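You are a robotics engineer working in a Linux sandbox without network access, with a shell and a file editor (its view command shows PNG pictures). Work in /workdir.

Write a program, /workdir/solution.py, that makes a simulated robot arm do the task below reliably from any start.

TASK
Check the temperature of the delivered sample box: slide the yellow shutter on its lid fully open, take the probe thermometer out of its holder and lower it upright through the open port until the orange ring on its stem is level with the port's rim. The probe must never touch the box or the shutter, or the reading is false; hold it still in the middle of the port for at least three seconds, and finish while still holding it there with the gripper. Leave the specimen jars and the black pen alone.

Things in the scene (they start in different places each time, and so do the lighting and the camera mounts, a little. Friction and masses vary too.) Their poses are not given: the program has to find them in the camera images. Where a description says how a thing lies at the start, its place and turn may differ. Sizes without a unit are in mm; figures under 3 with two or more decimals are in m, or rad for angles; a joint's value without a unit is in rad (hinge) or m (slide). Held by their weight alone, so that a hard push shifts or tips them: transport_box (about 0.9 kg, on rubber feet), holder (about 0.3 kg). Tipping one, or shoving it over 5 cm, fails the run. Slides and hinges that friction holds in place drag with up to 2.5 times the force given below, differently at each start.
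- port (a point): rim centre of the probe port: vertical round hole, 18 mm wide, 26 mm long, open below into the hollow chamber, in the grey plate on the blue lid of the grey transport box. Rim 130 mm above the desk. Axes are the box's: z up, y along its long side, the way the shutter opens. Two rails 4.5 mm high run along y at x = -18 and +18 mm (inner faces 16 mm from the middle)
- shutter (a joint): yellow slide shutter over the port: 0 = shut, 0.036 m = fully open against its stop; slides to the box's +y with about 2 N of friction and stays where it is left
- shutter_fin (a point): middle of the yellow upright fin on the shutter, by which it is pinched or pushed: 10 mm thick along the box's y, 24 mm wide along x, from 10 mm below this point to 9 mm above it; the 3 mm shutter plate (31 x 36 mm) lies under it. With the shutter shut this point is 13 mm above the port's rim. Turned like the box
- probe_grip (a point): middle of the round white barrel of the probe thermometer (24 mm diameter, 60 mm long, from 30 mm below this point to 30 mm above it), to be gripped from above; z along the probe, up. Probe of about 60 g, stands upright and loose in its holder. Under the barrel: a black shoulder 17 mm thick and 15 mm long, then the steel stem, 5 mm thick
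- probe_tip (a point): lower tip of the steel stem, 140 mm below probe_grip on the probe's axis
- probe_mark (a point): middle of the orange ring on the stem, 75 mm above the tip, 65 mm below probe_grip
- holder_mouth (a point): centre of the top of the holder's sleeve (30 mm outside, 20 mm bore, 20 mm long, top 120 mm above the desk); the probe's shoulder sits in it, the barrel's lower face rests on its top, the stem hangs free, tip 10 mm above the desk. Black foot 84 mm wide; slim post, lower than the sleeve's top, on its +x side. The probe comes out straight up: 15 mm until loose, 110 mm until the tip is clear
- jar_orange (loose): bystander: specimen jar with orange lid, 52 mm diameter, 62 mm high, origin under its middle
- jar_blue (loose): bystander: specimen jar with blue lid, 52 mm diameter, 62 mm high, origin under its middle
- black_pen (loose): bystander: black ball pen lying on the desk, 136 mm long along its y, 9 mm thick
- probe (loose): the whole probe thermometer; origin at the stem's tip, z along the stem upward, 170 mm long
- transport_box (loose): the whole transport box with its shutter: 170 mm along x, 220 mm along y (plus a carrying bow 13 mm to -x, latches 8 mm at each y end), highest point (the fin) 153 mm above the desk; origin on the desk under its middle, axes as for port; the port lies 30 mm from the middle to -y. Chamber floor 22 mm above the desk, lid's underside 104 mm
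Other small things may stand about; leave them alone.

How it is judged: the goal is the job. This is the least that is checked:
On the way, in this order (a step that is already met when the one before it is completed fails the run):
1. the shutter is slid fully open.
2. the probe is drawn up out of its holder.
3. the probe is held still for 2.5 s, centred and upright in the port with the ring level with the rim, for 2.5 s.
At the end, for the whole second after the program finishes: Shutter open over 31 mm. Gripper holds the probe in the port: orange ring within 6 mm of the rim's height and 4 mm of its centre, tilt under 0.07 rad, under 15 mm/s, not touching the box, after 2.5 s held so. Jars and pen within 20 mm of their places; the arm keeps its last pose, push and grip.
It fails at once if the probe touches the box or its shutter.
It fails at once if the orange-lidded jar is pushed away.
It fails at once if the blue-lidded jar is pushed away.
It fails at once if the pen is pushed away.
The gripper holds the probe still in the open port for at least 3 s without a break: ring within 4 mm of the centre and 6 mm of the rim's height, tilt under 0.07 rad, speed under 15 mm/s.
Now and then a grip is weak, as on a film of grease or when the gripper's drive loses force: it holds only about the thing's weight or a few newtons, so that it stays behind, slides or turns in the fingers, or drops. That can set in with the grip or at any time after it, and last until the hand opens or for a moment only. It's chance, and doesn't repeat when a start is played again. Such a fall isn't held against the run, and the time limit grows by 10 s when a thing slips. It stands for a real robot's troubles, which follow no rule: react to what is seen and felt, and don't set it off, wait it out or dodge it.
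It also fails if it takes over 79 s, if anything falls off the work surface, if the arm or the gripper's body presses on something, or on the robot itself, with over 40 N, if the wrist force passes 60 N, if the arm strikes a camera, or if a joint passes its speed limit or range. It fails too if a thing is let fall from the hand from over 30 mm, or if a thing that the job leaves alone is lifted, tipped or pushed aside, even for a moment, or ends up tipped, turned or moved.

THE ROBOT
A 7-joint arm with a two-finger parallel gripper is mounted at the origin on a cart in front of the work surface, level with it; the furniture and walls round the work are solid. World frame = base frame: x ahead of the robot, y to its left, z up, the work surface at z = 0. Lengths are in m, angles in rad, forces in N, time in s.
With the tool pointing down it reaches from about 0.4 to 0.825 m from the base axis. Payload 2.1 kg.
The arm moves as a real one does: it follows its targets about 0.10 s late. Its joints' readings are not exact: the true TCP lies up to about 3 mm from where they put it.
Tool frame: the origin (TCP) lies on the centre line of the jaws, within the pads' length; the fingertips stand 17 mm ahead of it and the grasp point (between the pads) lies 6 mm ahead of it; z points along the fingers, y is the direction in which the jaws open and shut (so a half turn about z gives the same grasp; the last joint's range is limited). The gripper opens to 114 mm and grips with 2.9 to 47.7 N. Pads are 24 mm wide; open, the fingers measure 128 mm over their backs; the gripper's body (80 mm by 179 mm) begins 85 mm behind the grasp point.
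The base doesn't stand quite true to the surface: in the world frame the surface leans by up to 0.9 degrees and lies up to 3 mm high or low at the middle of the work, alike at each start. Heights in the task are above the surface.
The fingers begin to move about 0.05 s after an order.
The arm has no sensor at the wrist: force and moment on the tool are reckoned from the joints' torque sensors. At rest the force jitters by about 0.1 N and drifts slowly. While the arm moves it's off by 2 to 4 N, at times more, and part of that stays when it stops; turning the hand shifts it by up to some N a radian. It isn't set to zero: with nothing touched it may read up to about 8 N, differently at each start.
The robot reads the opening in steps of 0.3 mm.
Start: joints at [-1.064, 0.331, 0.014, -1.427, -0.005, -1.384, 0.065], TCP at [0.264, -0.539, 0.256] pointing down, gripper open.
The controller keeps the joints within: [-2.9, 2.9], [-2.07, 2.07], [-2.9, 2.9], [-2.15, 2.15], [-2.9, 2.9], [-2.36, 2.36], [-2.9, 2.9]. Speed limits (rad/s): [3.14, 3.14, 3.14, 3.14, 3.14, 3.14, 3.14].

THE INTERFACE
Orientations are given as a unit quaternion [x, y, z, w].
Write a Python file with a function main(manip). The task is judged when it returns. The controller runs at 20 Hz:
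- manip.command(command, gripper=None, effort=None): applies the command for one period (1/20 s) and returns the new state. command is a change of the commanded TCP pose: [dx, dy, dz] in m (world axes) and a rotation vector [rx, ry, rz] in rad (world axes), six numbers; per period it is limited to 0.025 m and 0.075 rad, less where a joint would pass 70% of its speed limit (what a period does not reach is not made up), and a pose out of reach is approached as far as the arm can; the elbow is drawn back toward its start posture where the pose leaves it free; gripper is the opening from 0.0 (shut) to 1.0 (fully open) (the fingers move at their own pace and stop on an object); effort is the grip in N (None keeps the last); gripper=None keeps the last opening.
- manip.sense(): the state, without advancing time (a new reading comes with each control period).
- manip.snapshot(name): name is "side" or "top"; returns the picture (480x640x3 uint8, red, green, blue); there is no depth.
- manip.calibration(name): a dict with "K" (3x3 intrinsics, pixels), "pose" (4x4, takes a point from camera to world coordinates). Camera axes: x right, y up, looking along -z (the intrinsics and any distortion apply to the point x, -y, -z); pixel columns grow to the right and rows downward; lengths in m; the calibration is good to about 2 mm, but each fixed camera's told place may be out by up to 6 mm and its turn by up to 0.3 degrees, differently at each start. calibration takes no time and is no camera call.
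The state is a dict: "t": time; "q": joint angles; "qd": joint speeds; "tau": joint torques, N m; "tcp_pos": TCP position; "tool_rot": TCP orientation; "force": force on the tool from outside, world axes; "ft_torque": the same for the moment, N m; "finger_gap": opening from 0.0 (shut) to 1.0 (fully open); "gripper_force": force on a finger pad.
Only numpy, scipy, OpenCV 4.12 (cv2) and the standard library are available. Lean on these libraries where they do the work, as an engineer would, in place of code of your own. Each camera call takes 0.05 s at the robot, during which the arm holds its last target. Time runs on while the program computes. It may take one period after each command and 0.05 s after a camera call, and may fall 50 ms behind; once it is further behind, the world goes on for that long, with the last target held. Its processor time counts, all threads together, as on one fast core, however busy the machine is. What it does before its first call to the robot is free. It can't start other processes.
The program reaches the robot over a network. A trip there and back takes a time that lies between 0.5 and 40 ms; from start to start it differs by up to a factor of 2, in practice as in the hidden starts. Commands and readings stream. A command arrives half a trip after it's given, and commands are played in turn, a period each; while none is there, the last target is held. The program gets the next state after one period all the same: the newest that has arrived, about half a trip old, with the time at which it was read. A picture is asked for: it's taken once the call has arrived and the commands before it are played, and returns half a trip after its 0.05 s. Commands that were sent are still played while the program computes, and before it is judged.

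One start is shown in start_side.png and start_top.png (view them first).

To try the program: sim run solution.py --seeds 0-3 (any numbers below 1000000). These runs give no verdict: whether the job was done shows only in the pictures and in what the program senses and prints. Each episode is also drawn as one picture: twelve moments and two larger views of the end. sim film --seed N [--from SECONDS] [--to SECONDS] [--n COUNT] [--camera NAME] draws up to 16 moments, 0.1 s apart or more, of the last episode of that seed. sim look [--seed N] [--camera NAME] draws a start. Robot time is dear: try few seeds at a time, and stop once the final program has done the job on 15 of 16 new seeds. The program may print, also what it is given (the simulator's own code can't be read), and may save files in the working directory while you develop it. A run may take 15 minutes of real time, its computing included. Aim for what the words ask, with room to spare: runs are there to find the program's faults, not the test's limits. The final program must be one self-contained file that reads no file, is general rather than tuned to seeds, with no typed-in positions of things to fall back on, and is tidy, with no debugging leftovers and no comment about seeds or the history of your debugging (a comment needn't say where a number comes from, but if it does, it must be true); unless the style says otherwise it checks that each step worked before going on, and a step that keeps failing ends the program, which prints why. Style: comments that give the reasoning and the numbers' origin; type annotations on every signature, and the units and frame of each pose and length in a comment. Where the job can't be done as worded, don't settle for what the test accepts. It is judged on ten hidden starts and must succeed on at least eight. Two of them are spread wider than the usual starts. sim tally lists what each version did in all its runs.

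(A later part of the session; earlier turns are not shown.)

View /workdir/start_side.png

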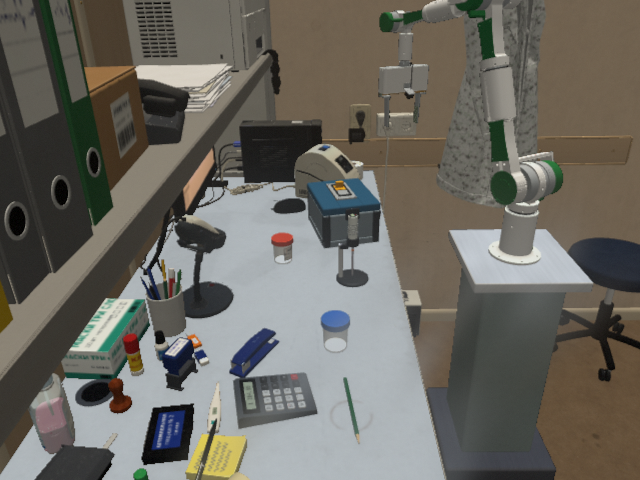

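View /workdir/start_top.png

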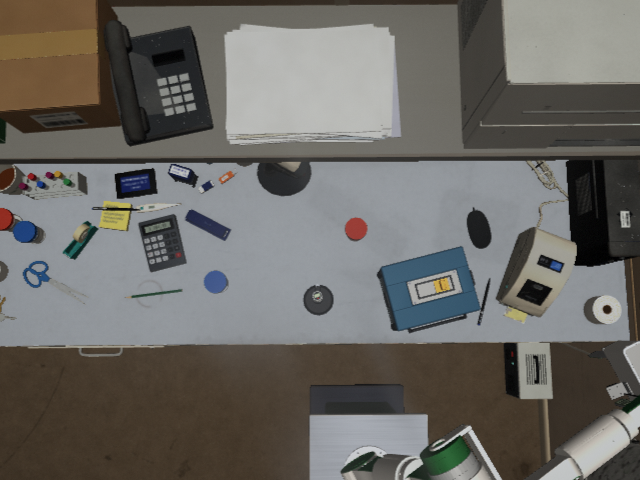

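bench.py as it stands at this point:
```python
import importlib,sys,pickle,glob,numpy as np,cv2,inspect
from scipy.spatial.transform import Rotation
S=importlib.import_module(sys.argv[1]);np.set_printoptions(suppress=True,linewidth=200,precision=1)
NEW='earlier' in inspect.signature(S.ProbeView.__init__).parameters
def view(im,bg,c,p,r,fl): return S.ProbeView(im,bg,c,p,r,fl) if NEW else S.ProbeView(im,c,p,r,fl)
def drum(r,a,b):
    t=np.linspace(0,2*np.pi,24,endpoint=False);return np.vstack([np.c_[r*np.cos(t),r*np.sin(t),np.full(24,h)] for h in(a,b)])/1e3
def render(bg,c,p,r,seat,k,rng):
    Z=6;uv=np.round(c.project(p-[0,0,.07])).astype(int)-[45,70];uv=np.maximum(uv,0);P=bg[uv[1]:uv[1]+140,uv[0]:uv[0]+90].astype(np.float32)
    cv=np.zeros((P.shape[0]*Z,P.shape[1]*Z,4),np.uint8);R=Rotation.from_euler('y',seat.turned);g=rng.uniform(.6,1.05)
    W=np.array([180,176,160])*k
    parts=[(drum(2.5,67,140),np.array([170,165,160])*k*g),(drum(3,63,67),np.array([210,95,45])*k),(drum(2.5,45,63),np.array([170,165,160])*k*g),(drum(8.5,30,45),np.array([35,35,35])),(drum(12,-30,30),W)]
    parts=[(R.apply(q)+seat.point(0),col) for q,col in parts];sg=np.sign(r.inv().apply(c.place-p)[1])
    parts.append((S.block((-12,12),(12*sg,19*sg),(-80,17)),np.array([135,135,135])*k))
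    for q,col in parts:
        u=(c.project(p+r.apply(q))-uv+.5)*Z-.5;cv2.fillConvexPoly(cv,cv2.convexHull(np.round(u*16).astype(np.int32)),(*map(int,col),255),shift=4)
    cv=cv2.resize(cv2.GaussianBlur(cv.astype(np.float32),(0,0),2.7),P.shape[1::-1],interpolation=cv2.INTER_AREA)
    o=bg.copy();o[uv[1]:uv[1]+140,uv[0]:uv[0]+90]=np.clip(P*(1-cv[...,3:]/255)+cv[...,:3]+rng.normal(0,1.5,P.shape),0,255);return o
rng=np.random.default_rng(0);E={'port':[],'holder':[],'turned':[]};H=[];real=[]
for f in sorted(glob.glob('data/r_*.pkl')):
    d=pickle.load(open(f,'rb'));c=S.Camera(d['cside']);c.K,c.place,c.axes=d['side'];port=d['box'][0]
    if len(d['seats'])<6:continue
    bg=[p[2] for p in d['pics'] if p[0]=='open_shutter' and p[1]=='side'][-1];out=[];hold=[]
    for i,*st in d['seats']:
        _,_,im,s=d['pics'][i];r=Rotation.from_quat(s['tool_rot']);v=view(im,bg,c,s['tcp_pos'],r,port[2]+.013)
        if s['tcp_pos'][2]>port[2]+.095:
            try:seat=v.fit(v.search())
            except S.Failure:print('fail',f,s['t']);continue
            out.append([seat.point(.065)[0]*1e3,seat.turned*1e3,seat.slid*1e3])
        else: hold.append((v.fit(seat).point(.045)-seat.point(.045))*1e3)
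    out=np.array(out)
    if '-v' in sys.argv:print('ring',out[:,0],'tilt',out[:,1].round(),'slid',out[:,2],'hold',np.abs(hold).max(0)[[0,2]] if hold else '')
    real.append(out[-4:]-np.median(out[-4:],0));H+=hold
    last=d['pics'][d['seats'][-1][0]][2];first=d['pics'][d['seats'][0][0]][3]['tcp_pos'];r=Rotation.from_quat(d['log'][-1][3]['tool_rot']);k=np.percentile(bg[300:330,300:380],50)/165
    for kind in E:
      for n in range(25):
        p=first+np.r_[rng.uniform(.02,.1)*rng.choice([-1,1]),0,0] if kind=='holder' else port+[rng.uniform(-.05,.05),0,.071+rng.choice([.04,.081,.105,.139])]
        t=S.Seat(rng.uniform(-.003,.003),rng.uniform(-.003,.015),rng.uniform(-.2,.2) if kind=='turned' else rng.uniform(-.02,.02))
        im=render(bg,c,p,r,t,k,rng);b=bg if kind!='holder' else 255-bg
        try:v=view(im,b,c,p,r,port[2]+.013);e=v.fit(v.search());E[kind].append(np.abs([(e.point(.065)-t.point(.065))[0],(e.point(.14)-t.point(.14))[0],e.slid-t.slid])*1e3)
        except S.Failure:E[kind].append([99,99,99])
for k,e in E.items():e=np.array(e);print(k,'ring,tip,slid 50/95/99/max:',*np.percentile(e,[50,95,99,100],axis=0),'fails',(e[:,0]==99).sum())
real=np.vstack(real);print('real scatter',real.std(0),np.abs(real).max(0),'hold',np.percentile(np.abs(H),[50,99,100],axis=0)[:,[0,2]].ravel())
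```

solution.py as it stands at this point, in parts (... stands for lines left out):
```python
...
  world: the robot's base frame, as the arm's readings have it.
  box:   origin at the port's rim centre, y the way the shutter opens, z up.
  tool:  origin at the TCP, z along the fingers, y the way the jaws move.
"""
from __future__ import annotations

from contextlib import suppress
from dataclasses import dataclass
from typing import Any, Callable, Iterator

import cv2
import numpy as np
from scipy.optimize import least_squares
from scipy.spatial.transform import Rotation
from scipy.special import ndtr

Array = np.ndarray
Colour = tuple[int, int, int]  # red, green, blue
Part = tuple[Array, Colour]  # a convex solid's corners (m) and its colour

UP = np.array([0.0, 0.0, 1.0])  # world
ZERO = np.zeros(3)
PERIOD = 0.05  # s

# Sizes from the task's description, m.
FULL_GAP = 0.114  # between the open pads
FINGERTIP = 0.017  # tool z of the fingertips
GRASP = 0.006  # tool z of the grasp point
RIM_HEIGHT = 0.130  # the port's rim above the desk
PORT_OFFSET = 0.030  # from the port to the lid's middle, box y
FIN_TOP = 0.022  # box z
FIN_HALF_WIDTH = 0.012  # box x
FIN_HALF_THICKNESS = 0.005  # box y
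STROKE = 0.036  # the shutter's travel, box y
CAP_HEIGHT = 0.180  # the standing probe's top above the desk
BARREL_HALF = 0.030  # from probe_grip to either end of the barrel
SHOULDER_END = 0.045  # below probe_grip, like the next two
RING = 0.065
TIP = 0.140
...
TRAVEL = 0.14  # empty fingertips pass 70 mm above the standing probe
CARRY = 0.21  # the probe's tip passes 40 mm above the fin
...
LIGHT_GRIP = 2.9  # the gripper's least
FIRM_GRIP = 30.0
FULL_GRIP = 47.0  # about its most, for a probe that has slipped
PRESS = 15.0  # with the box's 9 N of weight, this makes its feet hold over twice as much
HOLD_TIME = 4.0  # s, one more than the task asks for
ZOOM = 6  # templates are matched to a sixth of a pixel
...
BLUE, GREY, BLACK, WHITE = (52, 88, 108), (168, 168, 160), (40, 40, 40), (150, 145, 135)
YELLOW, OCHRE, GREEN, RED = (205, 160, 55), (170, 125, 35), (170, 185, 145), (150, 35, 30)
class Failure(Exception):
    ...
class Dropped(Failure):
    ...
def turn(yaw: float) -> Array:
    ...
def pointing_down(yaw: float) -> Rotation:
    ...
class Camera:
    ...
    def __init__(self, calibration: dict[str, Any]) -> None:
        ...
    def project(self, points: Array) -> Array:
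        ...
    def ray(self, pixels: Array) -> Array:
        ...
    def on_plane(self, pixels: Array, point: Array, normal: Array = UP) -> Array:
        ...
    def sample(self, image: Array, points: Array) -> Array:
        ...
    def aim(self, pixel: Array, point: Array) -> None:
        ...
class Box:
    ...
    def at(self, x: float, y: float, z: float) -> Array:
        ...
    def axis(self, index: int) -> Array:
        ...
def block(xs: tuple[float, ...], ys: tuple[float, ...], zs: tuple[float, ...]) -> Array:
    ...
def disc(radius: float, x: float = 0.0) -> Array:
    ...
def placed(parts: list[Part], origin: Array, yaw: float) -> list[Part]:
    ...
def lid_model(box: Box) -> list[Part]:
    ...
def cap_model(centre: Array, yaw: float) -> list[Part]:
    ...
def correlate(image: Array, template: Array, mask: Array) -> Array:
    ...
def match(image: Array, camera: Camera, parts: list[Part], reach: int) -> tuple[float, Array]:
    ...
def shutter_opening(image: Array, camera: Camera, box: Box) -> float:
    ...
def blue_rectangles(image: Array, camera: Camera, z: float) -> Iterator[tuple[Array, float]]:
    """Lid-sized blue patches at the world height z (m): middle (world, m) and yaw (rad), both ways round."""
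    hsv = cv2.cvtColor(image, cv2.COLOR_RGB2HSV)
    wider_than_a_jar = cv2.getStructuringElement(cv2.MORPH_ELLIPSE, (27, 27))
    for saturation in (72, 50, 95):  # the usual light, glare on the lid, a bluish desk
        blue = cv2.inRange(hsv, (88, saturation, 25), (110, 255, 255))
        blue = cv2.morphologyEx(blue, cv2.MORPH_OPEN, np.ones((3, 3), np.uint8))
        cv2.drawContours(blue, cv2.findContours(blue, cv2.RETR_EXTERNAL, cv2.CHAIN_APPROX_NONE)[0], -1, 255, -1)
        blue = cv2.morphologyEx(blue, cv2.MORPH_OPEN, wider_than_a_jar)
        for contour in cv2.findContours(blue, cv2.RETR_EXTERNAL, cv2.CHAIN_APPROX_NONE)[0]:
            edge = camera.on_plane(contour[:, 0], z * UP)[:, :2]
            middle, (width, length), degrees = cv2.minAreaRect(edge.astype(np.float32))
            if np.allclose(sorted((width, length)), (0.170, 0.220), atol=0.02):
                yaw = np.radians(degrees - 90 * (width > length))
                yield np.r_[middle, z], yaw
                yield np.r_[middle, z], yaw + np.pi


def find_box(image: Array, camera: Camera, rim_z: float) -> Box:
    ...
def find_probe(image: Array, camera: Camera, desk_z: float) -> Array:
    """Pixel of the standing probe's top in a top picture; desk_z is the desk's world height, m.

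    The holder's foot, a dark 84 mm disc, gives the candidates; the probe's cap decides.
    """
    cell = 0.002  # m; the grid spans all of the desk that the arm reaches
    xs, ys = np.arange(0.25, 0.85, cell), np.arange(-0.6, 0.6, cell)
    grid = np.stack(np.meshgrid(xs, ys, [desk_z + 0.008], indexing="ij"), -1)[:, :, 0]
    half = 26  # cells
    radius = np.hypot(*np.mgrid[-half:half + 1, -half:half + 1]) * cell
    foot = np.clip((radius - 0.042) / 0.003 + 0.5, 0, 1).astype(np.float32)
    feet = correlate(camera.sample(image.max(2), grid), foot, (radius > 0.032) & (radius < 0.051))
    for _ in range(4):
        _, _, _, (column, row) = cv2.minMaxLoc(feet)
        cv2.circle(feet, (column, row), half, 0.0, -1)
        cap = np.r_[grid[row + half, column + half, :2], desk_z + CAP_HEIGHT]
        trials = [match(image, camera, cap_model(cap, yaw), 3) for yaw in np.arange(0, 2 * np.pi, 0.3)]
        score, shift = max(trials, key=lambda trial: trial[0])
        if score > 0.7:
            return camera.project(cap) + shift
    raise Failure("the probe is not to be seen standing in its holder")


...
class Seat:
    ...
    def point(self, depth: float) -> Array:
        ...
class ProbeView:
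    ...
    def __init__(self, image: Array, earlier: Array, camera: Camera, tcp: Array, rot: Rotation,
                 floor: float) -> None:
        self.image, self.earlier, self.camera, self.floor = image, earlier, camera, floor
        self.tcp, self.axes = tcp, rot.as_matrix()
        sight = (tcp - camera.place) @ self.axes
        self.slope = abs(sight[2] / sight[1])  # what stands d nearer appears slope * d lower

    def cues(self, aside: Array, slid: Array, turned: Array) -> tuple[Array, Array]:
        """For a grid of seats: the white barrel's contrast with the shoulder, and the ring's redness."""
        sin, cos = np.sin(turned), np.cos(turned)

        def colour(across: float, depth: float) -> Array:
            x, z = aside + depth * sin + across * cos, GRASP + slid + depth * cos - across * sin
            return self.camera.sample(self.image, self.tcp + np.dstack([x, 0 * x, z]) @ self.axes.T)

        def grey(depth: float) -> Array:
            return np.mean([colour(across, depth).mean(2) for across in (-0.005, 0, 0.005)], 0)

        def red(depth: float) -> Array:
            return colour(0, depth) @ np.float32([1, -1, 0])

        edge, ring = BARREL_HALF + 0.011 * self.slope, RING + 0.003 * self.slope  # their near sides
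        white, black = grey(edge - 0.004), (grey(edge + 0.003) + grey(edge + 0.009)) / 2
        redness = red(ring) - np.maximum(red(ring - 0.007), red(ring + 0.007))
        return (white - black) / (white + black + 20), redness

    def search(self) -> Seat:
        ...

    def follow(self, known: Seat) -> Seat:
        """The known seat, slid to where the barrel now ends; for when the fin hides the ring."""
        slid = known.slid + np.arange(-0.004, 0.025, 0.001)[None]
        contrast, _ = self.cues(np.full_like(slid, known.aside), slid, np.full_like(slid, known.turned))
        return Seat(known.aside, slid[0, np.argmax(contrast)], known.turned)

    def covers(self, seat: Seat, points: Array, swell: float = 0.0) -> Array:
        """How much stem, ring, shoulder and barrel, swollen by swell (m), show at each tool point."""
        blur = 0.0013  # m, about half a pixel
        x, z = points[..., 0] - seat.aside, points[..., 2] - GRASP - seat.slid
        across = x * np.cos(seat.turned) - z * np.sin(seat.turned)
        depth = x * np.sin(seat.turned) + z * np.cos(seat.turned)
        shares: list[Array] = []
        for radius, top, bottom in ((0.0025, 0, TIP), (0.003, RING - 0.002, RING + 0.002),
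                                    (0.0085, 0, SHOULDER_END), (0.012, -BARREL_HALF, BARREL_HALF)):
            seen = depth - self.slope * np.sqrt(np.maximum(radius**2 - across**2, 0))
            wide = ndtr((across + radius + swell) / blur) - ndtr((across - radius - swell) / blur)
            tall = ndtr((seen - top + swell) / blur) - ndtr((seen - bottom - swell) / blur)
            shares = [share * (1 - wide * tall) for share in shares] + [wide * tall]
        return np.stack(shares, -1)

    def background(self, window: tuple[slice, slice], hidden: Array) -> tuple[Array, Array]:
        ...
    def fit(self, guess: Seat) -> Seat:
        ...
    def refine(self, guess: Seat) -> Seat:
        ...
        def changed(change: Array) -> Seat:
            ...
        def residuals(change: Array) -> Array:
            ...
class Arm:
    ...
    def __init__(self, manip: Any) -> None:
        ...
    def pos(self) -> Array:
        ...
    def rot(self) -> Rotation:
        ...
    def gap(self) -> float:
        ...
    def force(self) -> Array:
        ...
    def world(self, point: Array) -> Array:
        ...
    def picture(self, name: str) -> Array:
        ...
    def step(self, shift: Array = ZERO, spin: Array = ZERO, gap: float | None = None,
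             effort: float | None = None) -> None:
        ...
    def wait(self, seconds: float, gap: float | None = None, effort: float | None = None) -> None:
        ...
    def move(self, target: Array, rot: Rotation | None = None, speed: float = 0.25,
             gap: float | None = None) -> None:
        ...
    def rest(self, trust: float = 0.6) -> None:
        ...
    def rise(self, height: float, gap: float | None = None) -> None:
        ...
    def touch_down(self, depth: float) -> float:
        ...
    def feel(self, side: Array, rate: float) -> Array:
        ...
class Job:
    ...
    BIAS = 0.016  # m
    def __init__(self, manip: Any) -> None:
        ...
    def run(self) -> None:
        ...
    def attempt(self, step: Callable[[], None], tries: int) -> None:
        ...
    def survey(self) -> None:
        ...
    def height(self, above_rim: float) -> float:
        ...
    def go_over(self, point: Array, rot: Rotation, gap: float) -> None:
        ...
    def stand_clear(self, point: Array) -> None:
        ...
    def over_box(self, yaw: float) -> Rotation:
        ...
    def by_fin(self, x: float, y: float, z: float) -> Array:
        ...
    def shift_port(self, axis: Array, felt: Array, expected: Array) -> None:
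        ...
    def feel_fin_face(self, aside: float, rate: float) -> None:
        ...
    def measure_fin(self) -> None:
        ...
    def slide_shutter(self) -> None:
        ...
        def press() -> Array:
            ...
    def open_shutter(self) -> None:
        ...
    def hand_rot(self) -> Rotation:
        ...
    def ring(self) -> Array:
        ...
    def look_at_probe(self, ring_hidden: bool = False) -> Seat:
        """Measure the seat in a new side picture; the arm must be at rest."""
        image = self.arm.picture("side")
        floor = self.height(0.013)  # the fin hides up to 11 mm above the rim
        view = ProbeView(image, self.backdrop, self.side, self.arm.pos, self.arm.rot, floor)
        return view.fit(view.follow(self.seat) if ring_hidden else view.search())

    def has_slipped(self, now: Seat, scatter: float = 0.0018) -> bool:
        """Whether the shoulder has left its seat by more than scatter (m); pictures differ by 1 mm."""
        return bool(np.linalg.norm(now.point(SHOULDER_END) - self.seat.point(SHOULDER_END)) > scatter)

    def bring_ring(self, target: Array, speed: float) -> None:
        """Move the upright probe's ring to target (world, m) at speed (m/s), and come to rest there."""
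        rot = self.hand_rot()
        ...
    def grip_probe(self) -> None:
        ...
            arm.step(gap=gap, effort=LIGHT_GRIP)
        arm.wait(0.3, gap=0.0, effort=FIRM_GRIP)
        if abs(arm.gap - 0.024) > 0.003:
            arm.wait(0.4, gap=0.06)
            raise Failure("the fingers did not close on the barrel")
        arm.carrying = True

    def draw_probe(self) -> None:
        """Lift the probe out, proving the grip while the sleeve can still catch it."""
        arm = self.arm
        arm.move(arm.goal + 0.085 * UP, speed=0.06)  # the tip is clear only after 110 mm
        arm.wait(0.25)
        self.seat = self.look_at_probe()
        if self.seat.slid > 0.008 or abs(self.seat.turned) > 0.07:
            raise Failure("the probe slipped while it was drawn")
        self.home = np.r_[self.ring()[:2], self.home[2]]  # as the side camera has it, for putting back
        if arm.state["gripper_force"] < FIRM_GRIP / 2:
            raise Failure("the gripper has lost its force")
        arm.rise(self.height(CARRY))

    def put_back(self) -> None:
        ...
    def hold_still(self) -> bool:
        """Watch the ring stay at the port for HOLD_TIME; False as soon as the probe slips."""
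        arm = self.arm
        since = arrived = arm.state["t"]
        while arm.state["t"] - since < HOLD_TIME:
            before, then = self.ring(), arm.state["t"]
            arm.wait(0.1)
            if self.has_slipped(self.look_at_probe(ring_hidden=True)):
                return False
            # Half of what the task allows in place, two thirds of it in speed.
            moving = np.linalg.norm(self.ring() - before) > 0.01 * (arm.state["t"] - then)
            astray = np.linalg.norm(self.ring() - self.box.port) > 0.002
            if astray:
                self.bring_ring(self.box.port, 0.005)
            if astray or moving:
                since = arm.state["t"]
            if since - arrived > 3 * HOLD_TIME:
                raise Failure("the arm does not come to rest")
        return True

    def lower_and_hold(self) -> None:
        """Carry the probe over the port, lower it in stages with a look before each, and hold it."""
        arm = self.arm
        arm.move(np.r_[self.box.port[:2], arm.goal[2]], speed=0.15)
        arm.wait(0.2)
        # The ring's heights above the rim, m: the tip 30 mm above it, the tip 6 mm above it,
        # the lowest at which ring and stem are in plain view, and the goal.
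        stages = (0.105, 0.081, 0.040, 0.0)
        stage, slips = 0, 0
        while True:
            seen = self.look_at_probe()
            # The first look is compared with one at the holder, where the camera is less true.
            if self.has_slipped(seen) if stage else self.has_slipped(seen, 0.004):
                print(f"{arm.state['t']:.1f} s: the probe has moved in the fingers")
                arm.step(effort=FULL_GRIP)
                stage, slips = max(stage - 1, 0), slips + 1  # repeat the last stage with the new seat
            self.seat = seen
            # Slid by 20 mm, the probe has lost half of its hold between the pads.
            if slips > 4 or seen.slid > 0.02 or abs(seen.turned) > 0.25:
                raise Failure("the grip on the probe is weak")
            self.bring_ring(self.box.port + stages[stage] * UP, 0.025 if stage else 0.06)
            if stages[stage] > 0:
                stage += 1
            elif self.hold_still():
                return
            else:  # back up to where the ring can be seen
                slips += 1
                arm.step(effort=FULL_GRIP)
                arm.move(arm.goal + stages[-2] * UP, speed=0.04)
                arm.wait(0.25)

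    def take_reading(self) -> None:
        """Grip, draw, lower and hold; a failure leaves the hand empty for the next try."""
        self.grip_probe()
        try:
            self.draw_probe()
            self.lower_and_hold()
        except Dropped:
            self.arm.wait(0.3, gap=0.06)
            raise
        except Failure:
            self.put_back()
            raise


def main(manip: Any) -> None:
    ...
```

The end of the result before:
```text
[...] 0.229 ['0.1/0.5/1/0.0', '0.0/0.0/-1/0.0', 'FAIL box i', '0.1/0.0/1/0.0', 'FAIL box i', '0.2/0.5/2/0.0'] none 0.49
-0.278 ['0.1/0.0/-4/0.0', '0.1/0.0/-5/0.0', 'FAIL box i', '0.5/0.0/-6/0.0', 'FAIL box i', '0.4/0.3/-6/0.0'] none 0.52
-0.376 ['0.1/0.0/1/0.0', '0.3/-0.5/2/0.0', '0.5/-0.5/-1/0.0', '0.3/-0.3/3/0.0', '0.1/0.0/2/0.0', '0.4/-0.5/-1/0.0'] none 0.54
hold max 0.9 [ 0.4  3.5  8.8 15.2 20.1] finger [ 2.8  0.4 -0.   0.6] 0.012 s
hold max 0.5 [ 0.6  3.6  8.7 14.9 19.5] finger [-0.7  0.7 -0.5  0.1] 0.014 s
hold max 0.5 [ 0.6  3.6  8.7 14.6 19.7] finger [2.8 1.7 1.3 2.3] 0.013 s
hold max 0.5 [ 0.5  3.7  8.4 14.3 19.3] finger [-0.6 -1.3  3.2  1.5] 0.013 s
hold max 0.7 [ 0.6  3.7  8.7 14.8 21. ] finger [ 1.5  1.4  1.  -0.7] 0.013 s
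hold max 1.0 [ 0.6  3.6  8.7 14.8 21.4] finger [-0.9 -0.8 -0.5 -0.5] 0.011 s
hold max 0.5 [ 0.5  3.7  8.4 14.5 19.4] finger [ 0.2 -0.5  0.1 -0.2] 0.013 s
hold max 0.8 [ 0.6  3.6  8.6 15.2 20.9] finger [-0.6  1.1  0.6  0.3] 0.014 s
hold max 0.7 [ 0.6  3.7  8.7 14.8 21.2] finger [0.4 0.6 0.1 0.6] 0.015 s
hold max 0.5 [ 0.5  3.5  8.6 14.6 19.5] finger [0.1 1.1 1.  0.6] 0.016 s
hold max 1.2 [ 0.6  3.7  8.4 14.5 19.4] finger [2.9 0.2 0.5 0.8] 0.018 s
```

```bash
cd /workdir; python3 - <<'E'
s=open('solution.py').read()
s=s.replace('''    hsv = cv2.cvtColor(image, cv2.COLOR_RGB2HSV)
''','''    brightness = image.sum(2)
    light = image[brightness >= np.percentile(brightness, 75)].mean(0)  # desk and papers are near white
    hsv = cv2.cvtColor((image * (light.min() / light)).astype(np.uint8), cv2.COLOR_RGB2HSV)
''').replace("        if score > 0.7:\n","        if score > 0.72:  # the cap scores over 0.8, other things up to about 0.6\n")
open('solution.py','w').write(s)
E
python3 v5.py | head -12
cat > inject.py <<'E'

_cmd=_P.command;_st={'n':0,'done':set()}
def _inj(s,c,g=None,e=None):
    j=s.job;f=sys._getframe(1);names=[]
    while f:names.append(f.f_code.co_name);f=f.f_back
    D=_st['done']
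    if MODE=='behind' and 'draw_probe' in names and 'a' not in D:   # fingers slack while the hand rises
        _st['n']+=1;g=.03/.114 if _st['n']<22 else 0.
        if _st['n']>=22:D.add('a')
    return _cmd(s,c,g,e)
_P.command=_inj
_look=Job.look_at_probe
def _l(j,ring_hidden=False):
    r=_look(j,ring_hidden);D=_st['done']
    if MODE=='back' and ring_hidden and 'h' not in D:D.add('h');r.slid+=.005
    elif MODE=='back' and 'h' in D and 'f' not in D:D.add('f');raise Failure('injected')
    return r
Job.look_at_probe=_l
_sl=Job.slide_shutter
def _s(j):
    if MODE=='behind' and 's' not in _st['done']:
        _st['done'].add('s');global STROKE;STROKE=.02;_sl(j);STROKE=.036
    else:_sl(j)
Job.slide_shutter=_s
E
for m in behind back; do (cat solution.py devtail.py; echo "MODE='$m'"; cat inject.py) > dev_$m.py; done; sim run dev_behind.py --seeds 11;  sim run dev_back.py --seeds 12
```

```text
-0.386 ['0.4/-0.3/-3/0.0', '0.0/0.0/0/0.0', '0.0/0.0/0/0.0', '0.3/0.3/1/0.0', '0.0/0.0/0/0.0', '0.3/-0.3/-3/0.0'] none 0.57
0.360 ['0.5/0.5/0/0.0', '0.0/0.0/0/0.0', '0.0/0.0/0/0.0', '0.2/0.3/-4/0.0', '0.1/0.3/0/0.0', '0.4/0.3/-4/0.0'] none 0.48
-0.327 ['0.1/0.0/0/0.0', '0.0/0.3/0/0.0', '0.2/0.0/1/0.0', '0.1/0.3/-1/0.0', '0.0/0.0/0/0.0', '0.3/0.3/-3/0.0'] none 0.48
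-0.174 ['0.2/0.0/-1/0.0', '0.2/0.0/-3/0.0', '0.4/0.0/0/0.0', '0.4/0.3/0/0.0', '0.4/0.0/0/0.0', '0.3/-0.3/2/0.0'] none 0.52
0.071 ['0.3/0.3/-5/0.0', '0.0/0.0/0/0.0', '0.0/0.0/0/0.0', '0.2/0.3/-0/0.0', '0.3/0.3/0/0.0', '0.2/0.3/-2/0.0'] none 0.62
-0.336 ['0.3/0.0/-1/0.0', '0.0/0.0/0/0.0', '0.2/0.0/-3/0.0', '0.1/0.0/-3/0.0', '0.0/0.0/0/0.0', '0.3/-0.5/-1/0.0'] none 0.63
-0.099 ['0.0/0.0/0/0.0', '0.0/0.0/0/0.0', '0.4/0.5/0/0.0', '0.4/0.5/-0/0.0', '0.0/0.0/0/0.0', '0.1/0.0/-0/0.0'] none 0.61
0.221 ['0.3/0.0/-2/0.0', '0.2/0.0/-3/0.0', '0.3/0.0/-4/0.0', '0.3/0.3/-1/0.0', '0.2/0.0/-1/0.0', '0.4/0.3/-1/0.0'] none 0.50
-0.215 ['0.0/-0.3/-1/0.0', '0.0/0.0/0/0.0', '0.1/-0.3/-1/0.0', '0.0/0.0/0/0.0', '0.0/0.0/0/0.0', '0.2/-0.3/0/0.0'] none 0.55
0.230 ['0.3/-0.5/-1/0.0', '0.0/0.0/1/0.0', '0.1/-0.3/-0/0.0', '0.3/-0.5/1/0.0', '0.3/-0.3/-0/0.0', '0.3/-0.5/0/0.0'] none 0.49
-0.284 ['0.4/0.0/5/0.0', '0.3/0.0/5/0.0', '0.1/0.0/1/0.0', '0.4/-0.3/-0/0.0', '0.4/-0.3/2/0.0', '0.2/0.3/1/0.0'] none 0.52
-0.373 ['0.4/0.5/-3/0.0', '0.2/0.0/-1/0.0', '0.3/0.3/-1/0.0', '0.2/0.0/-1/0.0', '0.0/0.0/-1/0.0', '0.2/0.0/-5/0.0'] none 0.54
seed 11: ran (69.78 s, 1.03 s of it while the program computed)
  peaks (forces smoothed over 0.04 s; joint_speed as a share of its limit): {'wrist_N': 20.66, 'joint_speed': 0.41}
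  printed:
    0.1 survey [543.6 154.7 130. ] -0.373 1.5
    14.3 feel_fin_face [553.1 157.5 128.4] -0.373 1.5
    14.3 measure_fin [553.1 157.5 128.4] -0.373 1.5
    17.9 slide_shutter [553.1 157.5 128.4] -0.373 1.5
    18.7 feel_fin_face [550.  149.6 128.4] -0.373 36.0
    21.0 s, w: the shutter is only 27 mm open
    26.8 slide_shutter [553.  157.1 128.4] -0.375 27.3
    28.2 feel_fin_face [553.2 157.7 128.4] -0.375 36.0
    30.7 open_shutter [553.2 157.7 128.4] -0.375 36.3
    35.8 s, take_reading: the probe slipped out of the fingers
    42.8 seat [ 0.9 -0.5  2.2  1. ] ring [ -89.5 -302.8   40.9] F 14.2
    46.3 s, take_reading: the gripper has lost its force
    53.9 seat [-0.3 -1.2  8.6  0.3] ring [ -91.4 -302.1   41.4] F 30.0
    57.4 seat [  2.7  -1.8 -35.4   0.4] ring [  0.5  -0.8 141.3] F 30.0
    58.6 seat [  1.8  -1.7 -18.5   0.6] ring [ -0.4  -0.4 105.3] F 30.0
    60.1 seat [ 0.9 -1.8 -0.8  0.8] ring [-0.2 -0.1 80.6] F 30.0
    62.3 seat [ 0.2 -1.8  9.8  0.9] ring [ 0.2  0.1 40.1] F 30.0
    65.4 seat [  1.7  -2.1 -23.9   0.2] ring [-0.7 -0.   0.3] F 30.0
    66.4 seat [  1.8  -2.  -26.3   0.1] ring [-1.  -0.1  0.1] F 30.0
    67.4 seat [  1.9  -2.  -30.7  -0.1] ring [-0.7  0.1  0.5] F 30.0
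    68.4 seat [  1.9  -2.  -30.   -0. ] ring [-0.7  0.1  0.5] F 30.0
    Done: the probe is held in the open port.
seed 11 drawn, picture: /workdir/pics/film_26_11.png
1 run
seed 12: ran (74.97 s, 0.68 s of it while the program computed)
  peaks (forces smoothed over 0.04 s; joint_speed as a share of its limit): {'wrist_N': 17.46, 'joint_speed': 0.58}
  printed:
    0.1 survey [ 453.5 -208.7  130. ] -0.259 1.3
    11.8 feel_fin_face [ 456.3 -213.9  130.3] -0.259 1.3
    11.8 measure_fin [ 456.3 -213.9  130.3] -0.259 1.3
    16.9 slide_shutter [ 456.3 -213.9  130.3] -0.259 1.3
    18.3 feel_fin_face [ 456.3 -213.9  130.3] -0.259 36.0
    20.6 open_shutter [ 456.3 -213.9  130.3] -0.259 36.0
    25.8 seat [ -1.7   2.8 -12.3  -2.5] ring [ 58.4 507.5  37.9] F 30.0
    30.6 seat [-2.4  3.8 -1.6 -2.5] ring [ -0.5   0.3 135.6] F 30.0
    31.7 seat [-2.4  3.   0.3 -2.3] ring [  0.9   0.3 105.6] F 30.0
    33.2 seat [ -1.1   3.1 -14.2  -2. ] ring [ 0.6  0.1 81.1] F 30.0
    35.4 seat [ -1.3   2.7 -16.7  -2.4] ring [-0.4  0.2 40.3] F 30.0
    37.6 seat [-2.4  8.  -4.9 -2.8] ring [-0.1  0.1 -5.1] F 30.0
    44.0 seat [-1.2  3.2 -5.6 -1.5] ring [ 56.6 506.1 156. ] F 47.0
    50.2 s, take_reading: injected
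    57.8 seat [-2.4  2.8 -8.2 -3. ] ring [ 56.8 506.2  37.5] F 30.0
    62.6 seat [-2.4  3.8 -8.8 -3. ] ring [-1.500e+00  1.000e-01  1.351e+02] F 30.0
    63.7 seat [-2.1  3.4 -9.8 -2.8] ring [  0.4   0.  105.4] F 30.0
    65.2 seat [-2.7  3.3 -4.7 -3. ] ring [-0.2  0.  80.9] F 30.0
    67.4 seat [ -1.9   3.2 -19.4  -3.1] ring [-0.1  0.  39.7] F 30.0
    70.4 seat [ -2.3   3.1 -24.3  -3.9] ring [-0.9  0.1 -0. ] F 30.0
    71.4 seat [ -2.2   3.4 -26.4  -4. ] ring [-0.7 -0.   0.2] F 30.0
    72.4 seat [ -2.2   3.4 -28.8  -4. ] ring [-0.9  0.   0.2] F 30.0
    73.4 seat [ -1.9   3.4 -37.5  -4.4] ring [-1.3  0.1  0.1] F 30.0
    Done: the probe is held in the open port.
seed 12 drawn, picture: /workdir/pics/film_27_12.png
1 run
```

```bash
cd /workdir; python3 insp.py 2; python3 v5.py | tail -2
```

View /workdir/Z.png

View /workdir/pics/film_27_12.png

```text
max tip lateral 3.4; hold: ring max 0.4  speed max 2.9; at port for 4.5 s
max tip lateral 1.8; hold: ring max 0.4  speed max 3.3; at port for 4.6 s
hold max 0.3 [ 0.6  3.5  8.6 14.6 19.5] finger [ 0.9  0.6 -0.   0.1] 0.015 s
hold max 1.0 [ 0.6  3.7  8.4 14.4 19.3] finger [1.9 0.6 1.4 0.2 0.5 1.  0.  1.1] 0.016 s
```

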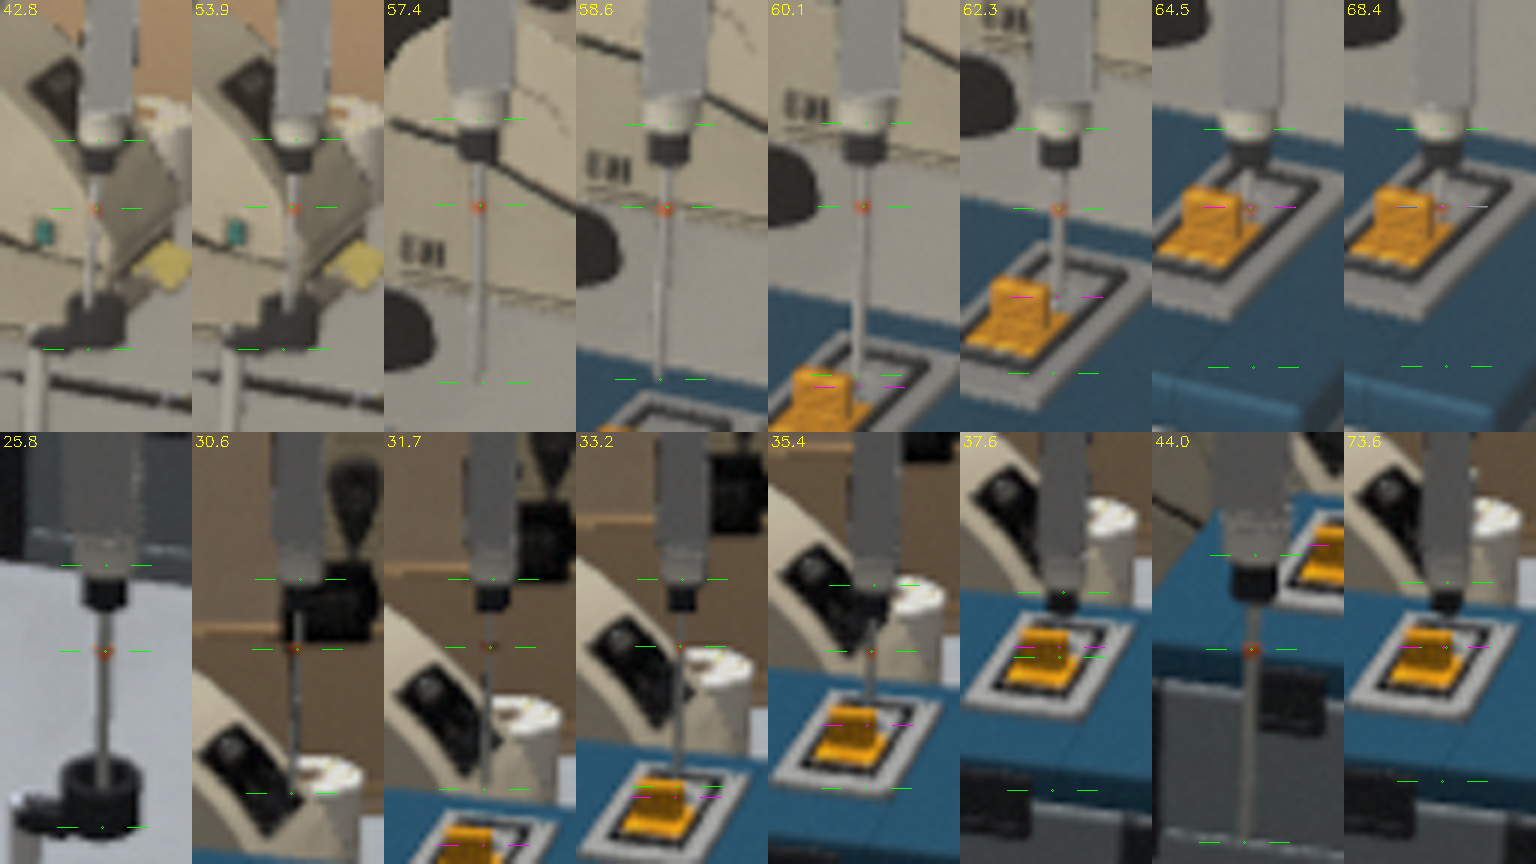

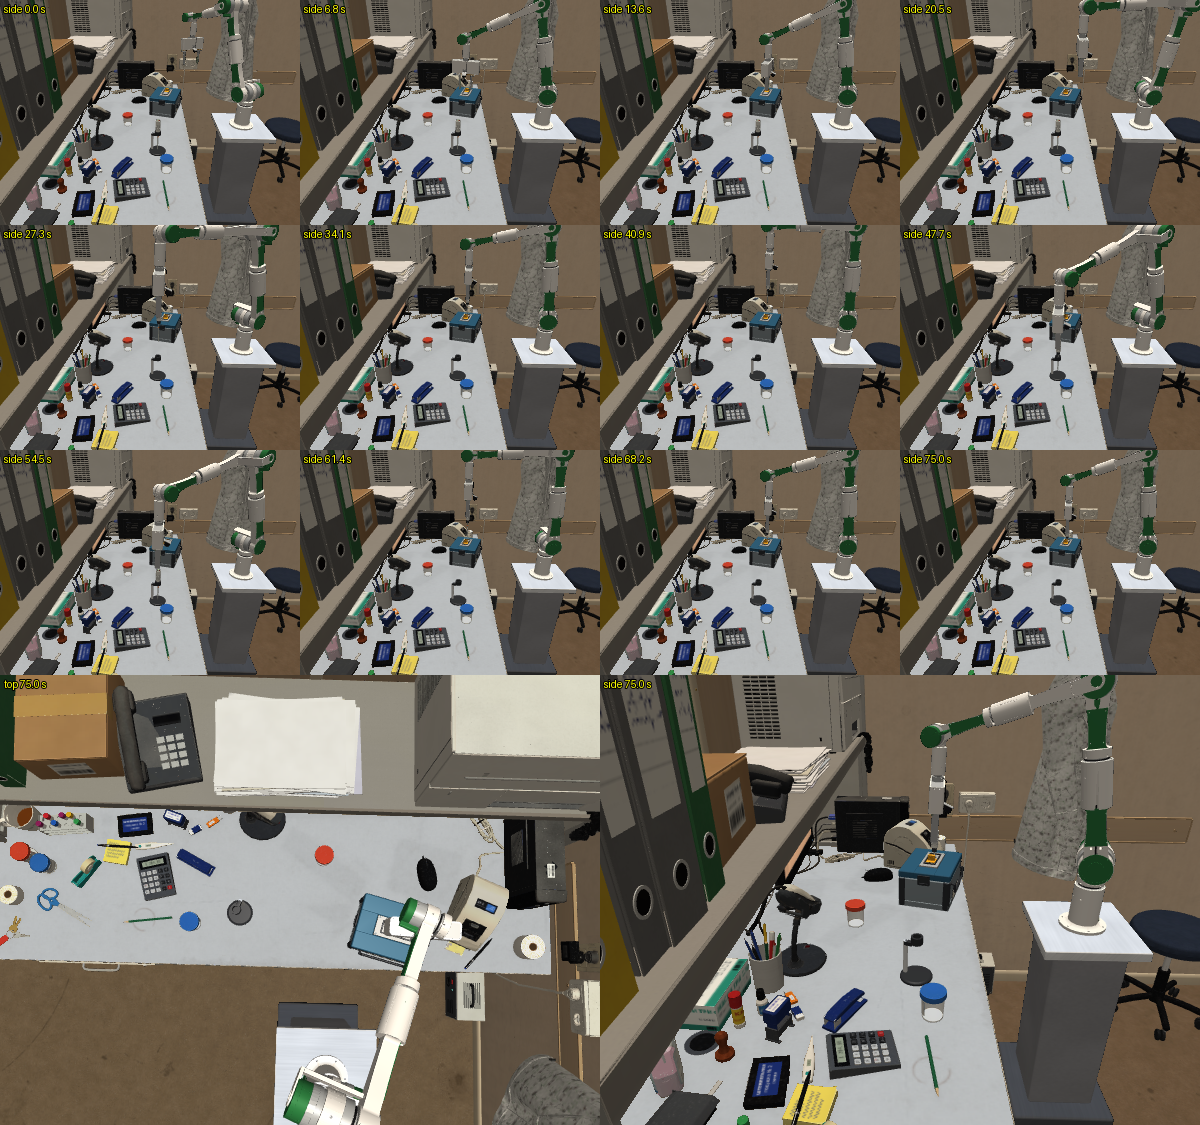

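```bash
cd /workdir; cat > v6.py <<'E'
from solution import *
import pickle,glob,sys
np.set_printoptions(suppress=True,linewidth=200,precision=2)
for f in sorted(glob.glob('data/r_*.pkl'))[-int(sys.argv[1]):]:
    d=pickle.load(open(f,'rb'));c=Camera(d['cside']);c.K,c.place,c.axes=d['side'];port=d['box'][0]
    bg=[p[2] for p in d['pics'] if p[0]=='open_shutter' and p[1]=='side'][-1];o=[]
    for i,*st in d['seats']:
        _,_,im,s=d['pics'][i];r=Rotation.from_quat(s['tool_rot']);p=s['tcp_pos'];v=ProbeView(im,bg,c,p,r,port[2]+.013)
        if p[2]>port[2]+.095:
            g=v.search();e=v.fit(g);o.append([*[x.item() for x in v.cues(*[np.array([[x]]) for x in (g.aside,g.slid,g.turned)])],(g.point(TIP)-e.point(TIP))[0]*1e3])
    o=np.array(o);print(o[:,0].min().round(2),o[:,1].round(),o[:,2].round())
E
python3 v6.py 20
```

```text
0.42 [47. 43. 41. 57. 48.] [-4. -8. -1.  1. -1.]
0.52 [64. 64. 60. 61. 66.] [-0.  1.  1. -1.  1.]
0.47 [37. 50. 65. 44. 48.] [-0.  7. -4.  1. -4.]
0.45 [53. 35. 39. 42. 42.] [ 0. -4. -6.  2.  2.]
0.36 [54. 42. 49. 45. 49.] [-1.  0. -3.  0. -0.]
0.48 [38. 42. 47. 34. 59.] [ 1. -0. 10. -3.  1.]
0.47 [40. 41. 38. 28. 25. 30. 31.] [ 2.  3.  3. -2. -4. -1. -6.]
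0.39 [60. 42. 43. 35. 41.] [-5.  2. -1.  2.  1.]
0.32 [36. 47. 61. 51. 45.] [ 0. -1. -6.  5.  2.]
0.33 [35. 56. 43. 44. 50.] [ 4. -5. -1.  4. -3.]
0.34 [58. 54. 51. 40. 50. 54. 45.] [-8. -6.  1.  2. -3. -0.  5.]
0.43 [36. 44. 63. 56. 60. 48.] [0. 0. 4. 2. 1. 1.]
0.45 [47. 46. 24. 34. 42. 56. 47. 45. 29. 29. 29.] [ 0.  5.  2.  4. -1.  0.  3.  0.  3.  4. -3.]
```

```bash
cd /workdir; python3 - <<'E'
s=open('solution.py').read()
a='''            if self.has_slipped(seen) if stage else self.has_slipped(seen, 0.004):
                print(f"{arm.state['t']:.1f} s: the probe has moved in the fingers")
                arm.step(effort=FULL_GRIP)
                stage, slips = max(stage - 1, 0), slips + 1  # repeat the last stage with the new seat
            self.seat = seen
'''
b='''            if self.has_slipped(seen, SCATTER if stage else 2 * SCATTER):
                print(f"{arm.state['t']:.1f} s: the probe has moved in the fingers")
                arm.step(effort=FULL_GRIP)
                self.seat, slips = seen, slips + 1
                stage = max(stage - 1, 0)  # repeat the last stage with the new seat
            else:  # each look has another background, so the mean is truer than either
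                self.seat = Seat(*np.mean([astuple(self.seat), astuple(seen)], 0))
'''
assert a in s;s=s.replace(a,b)
s=s.replace('import dataclass','import astuple, dataclass')
s=s.replace('''scatter: float = 0.0018) -> bool:
        """Whether the shoulder has left its seat by more than scatter (m); pictures differ by 1 mm."""''','''scatter: float) -> bool:
        """Whether the shoulder has left its seat by more than scatter (m)."""''')
s=s.replace('self.look_at_probe(ring_hidden=True)):','self.look_at_probe(ring_hidden=True), SCATTER):')
s=s.replace("ZOOM = 6 ","SCATTER = 0.0018  # m; looks at a probe that has not moved differ by up to about 1.2 mm\nZOOM = 6 ")
open('solution.py','w').write(s)
E
sed -e "s/k=np.percentile(bg\[300:330,300:380\],50)\/165/k=.45/" -e "s/range(25)/range(120 if kind=='port' else 1)/" -e "s/rng.uniform(-.05,.05),0,.071/rng.uniform(-.13,.08),rng.uniform(-.08,0),.071/" bench.py > bench2.py; python3 bench2.py solution
```

```text
port ring,tip,slid 50/95/99/max: [0.  0.1 0.6] [0.1 0.3 0.7] [1.  2.9 0.8] [99. 99. 99.] fails 4
holder ring,tip,slid 50/95/99/max: [0.  0.4 0.5] [0.3 1.  0.9] [0.3 1.3 1. ] [0.3 1.4 1.1] fails 0
turned ring,tip,slid 50/95/99/max: [0.1 0.1 0.6] [0.1 0.2 0.7] [0.1 0.2 0.7] [0.1 0.2 0.7] fails 0
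real scatter [0.2 6.1 0.2] [ 0.7 25.8  0.8] hold [0.2 0.3 0.9 0.9 1.  1. ]
```

```bash
cd /workdir; cat >> bench2.py <<'E'
e=np.array(E['port']);print(len(e),e[e[:,1]>3])
E
python3 bench2.py solution | tail -22
```

```text
port ring,tip,slid 50/95/99/max: [0.  0.1 0.6] [0.1 0.3 0.7] [1.  2.9 0.8] [99. 99. 99.] fails 4
holder ring,tip,slid 50/95/99/max: [0.  0.4 0.5] [0.3 1.  0.9] [0.3 1.3 1. ] [0.3 1.4 1.1] fails 0
turned ring,tip,slid 50/95/99/max: [0.1 0.1 0.6] [0.1 0.2 0.7] [0.1 0.2 0.7] [0.1 0.2 0.7] fails 0
real scatter [0.2 6.1 0.2] [ 0.7 25.8  0.8] hold [0.2 0.3 0.9 0.9 1.  1. ]
1560 [[28.2 35.7  0.5]
 [25.8 33.6 38.8]
 [24.9 28.6  5.4]
 [13.8  4.8  8.4]
 [19.1 17.3 31.2]
 [ 0.   3.2  0.9]
 [99.  99.  99. ]
 [ 0.9  7.9  0.1]
 [ 2.7 10.3  0.7]
 [ 3.4  8.4  4.6]
 [ 5.  15.2  1.9]
 [20.8 23.3 19.6]
 [99.  99.  99. ]
 [99.  99.  99. ]
 [99.  99.  99. ]
 [ 0.   6.1  0.6]]
```

```bash
cd /workdir; python3 - <<'E'
s=open('solution.py').read()
i=s.index('    def cues(self');j=s.index('    def covers(self')
s=s[:i]+'''    def read(self, image: Array, seats: Seats, across: float, depth: float) -> Array:
        """The image at one spot of the probe (m from its axis and below probe_grip), for each seat."""
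        aside, slid, turned = seats
        x = aside + depth * np.sin(turned) + across * np.cos(turned)
        z = GRASP + slid + depth * np.cos(turned) - across * np.sin(turned)
        return self.camera.sample(image, self.tcp + np.dstack([x, 0 * x, z]) @ self.axes.T)

    def contrast(self, seats: Seats) -> Array:
        """How much lighter the barrel's end is than the shoulder, from -1 to 1, for each seat."""
        edge = BARREL_HALF + 0.011 * self.slope  # the barrel's near side
        white, *black = (np.mean([self.read(self.image, seats, across, edge + down).mean(2)
                                  for across in (-0.005, 0, 0.005)], 0) for down in (-0.004, 0.003, 0.009))
        return (white - np.mean(black, 0)) / (white + np.mean(black, 0) + 20)

    def search(self) -> Seat:
        """The best of all seats that the pads could hold, to about 1.5 mm."""
        grids = np.meshgrid(np.arange(-0.012, 0.0121, 0.0015), np.arange(-0.009, 0.042, 0.0015),
                            np.arange(-0.3, 0.301, 0.02), indexing="ij")
        seats = tuple(grid.reshape(len(grid), -1) for grid in grids)
        contrast = self.contrast(seats)
        red = self.image @ np.float32([1, -1, 0])
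        ring, *stem = (self.read(red, seats, 0, RING + 0.003 * self.slope + down) for down in (0, -0.007, 0.007))
        redness = ring - np.max(stem, 0)
        changed = np.minimum(cv2.absdiff(self.image, self.earlier).max(2) / np.float32(25), 1)
        new = np.mean([self.read(changed, seats, 0, depth) for depth in np.arange(0.028, 0.1, 0.009)], 0)
        # Each cue is capped near its usual size, so that none wins alone.
        score = np.minimum(contrast / 0.4, 1.2) + np.minimum(redness / 50, 1.2) + 1.5 * new - 0.5 * abs(seats[2])
        best = np.unravel_index(np.argmax(score), score.shape)
        if contrast[best] < 0.12 or redness[best] < 8:  # in dim light they are about 0.3 and 25
            raise Failure("the probe is not to be seen in the hand")
        return Seat(*(grid[best] for grid in seats))

    def follow(self, known: Seat) -> Seat:
        """The known seat, slid to where the barrel now ends; for when the fin hides the ring."""
        slid = known.slid + np.arange(-0.004, 0.025, 0.001)[None]
        contrast = self.contrast((np.full_like(slid, known.aside), slid, np.full_like(slid, known.turned)))
        return Seat(known.aside, slid[0, np.argmax(contrast)], known.turned)

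'''+s[j:]
s=s.replace("corners (m) and its colour\n","corners (m) and its colour\nSeats = tuple[Array, ...]  # grids of a Seat's three numbers\n")
open('solution.py','w').write(s)
E
python3 bench2.py solution | tail -22; python3 bench.py solution -v
```

```text
port ring,tip,slid 50/95/99/max: [0.  0.1 0.6] [0.1 0.3 0.7] [0.1 0.5 0.7] [0.3 0.9 0.8] fails 0
holder ring,tip,slid 50/95/99/max: [0.1 0.4 0.5] [0.3 1.  0.9] [0.3 1.3 1. ] [0.3 1.4 1.1] fails 0
turned ring,tip,slid 50/95/99/max: [0.1 0.1 0.6] [0.1 0.2 0.7] [0.1 0.2 0.7] [0.1 0.2 0.7] fails 0
real scatter [0.2 6.1 0.2] [ 0.7 25.7  0.8] hold [0.2 0.3 0.9 0.9 1.  1. ]
1560 []
ring [-0.5 -1.2 -1.  -1.5 -1. ] tilt [ -7.   2.  -4. -16.  -3.] slid [2.4 2.6 2.6 2.3 2.8] hold [0.5 0.7]
ring [-0.9 -0.2 -0.   0.1  0.1] tilt [ -6. -10.  -8.  -7. -11.] slid [-1.2 -0.5 -0.4 -0.7 -0.8] hold [0.4 0.5]
ring [2.  2.1 1.8 1.6 1.4] tilt [ 10. -11. -11.  -9. -12.] slid [-1.2  5.6  6.   5.3  5.1] hold [0.4 0.3]
ring [-0.2 -0.4 -0.1  0.   0.2] tilt [-4.  4.  7.  5. -6.] slid [1.1 1.7 1.5 1.7 1.6] hold [0.2 0.5]
ring [1.6 2.1 1.9 1.8 1.9] tilt [ -3. -11. -14.  -5.  -5.] slid [1.5 1.3 1.4 0.9 0.3] hold [0.7 0.2]
ring [-1.9 -0.9 -0.7 -0.8 -0.6] tilt [-1. -2. -2. -1.  0.] slid [-0.7 -0.6 -0.4 -0.7 -0.9] hold [0.2 1. ]
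ring [1.  1.1 1.1 0.6 1.1 1.1 1. ] tilt [-3. -3. -3. -1.  8. -1. 12.] slid [1.7 1.7 1.4 0.2 0.2 0.5 0.3] hold [0.5 0.1]
ring [1.1 0.7 1.7 1.3 1.4] tilt [-20.  -4. -10.  -4.  -7.] slid [1.9 1.  1.6 1.7 1.7] hold [0.4 0.8]
ring [0.5 1.  1.1 0.9 0.7] tilt [-11.  -6.  -9.  -3.  -3.] slid [ 1.4 -0.4 -0.6 -0.7 -1. ] hold [0.3 0.6]
ring [0.6 1.3 1.6 1.3 1.1] tilt [-12.  -6. -10. -11.  -9.] slid [-1.9 -1.3 -1.5 -1.2 -1.4] hold [0.5 0.2]
ring [-0.8 -0.8 -0.6 -1.2 -0.9 -1.1 -1.5] tilt [ -6.  -6.  -9.  -9.  -4.  -2. -10.] slid [1.9 1.9 1.7 1.7 1.6 1.3 1.6] hold [0.7 0.9]
ring [1.  0.3 0.4 0.6 0.8 0.9] tilt [  2.   9. -35. -19.  -1.  10.] slid [-0.5 -1.2 -1.8 -1.7 -1.8 -1.8] hold [0.2 0.3]
ring [-2.5 -2.5 -2.3 -2.  -2.4 -1.5 -3.  -3.  -2.8 -3.  -3.1] tilt [-12.  -2.  -0. -14. -17.  -6.  -8.  -9. -10.  -5. -19.] slid [2.8 3.8 2.9 3.1 2.7 3.2 2.8 3.8 3.4 3.3 3.2] hold [1.  0.3]
port ring,tip,slid 50/95/99/max: [0.  0.1 0.6] [0.1 0.3 0.6] [0.1 0.5 0.7] [0.2 0.7 0.7] fails 0
holder ring,tip,slid 50/95/99/max: [0.1 0.4 0.6] [0.5 1.9 0.7] [1.6 4.5 0.8] [ 3.8 11.   1. ] fails 0
turned ring,tip,slid 50/95/99/max: [0.  0.1 0.5] [0.1 0.3 0.6] [0.2 0.6 0.7] [0.2 0.8 0.7] fails 0
real scatter [0.2 6.1 0.2] [ 0.7 25.7  0.8] hold [0.2 0.3 0.9 0.9 1.  1. ]
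```

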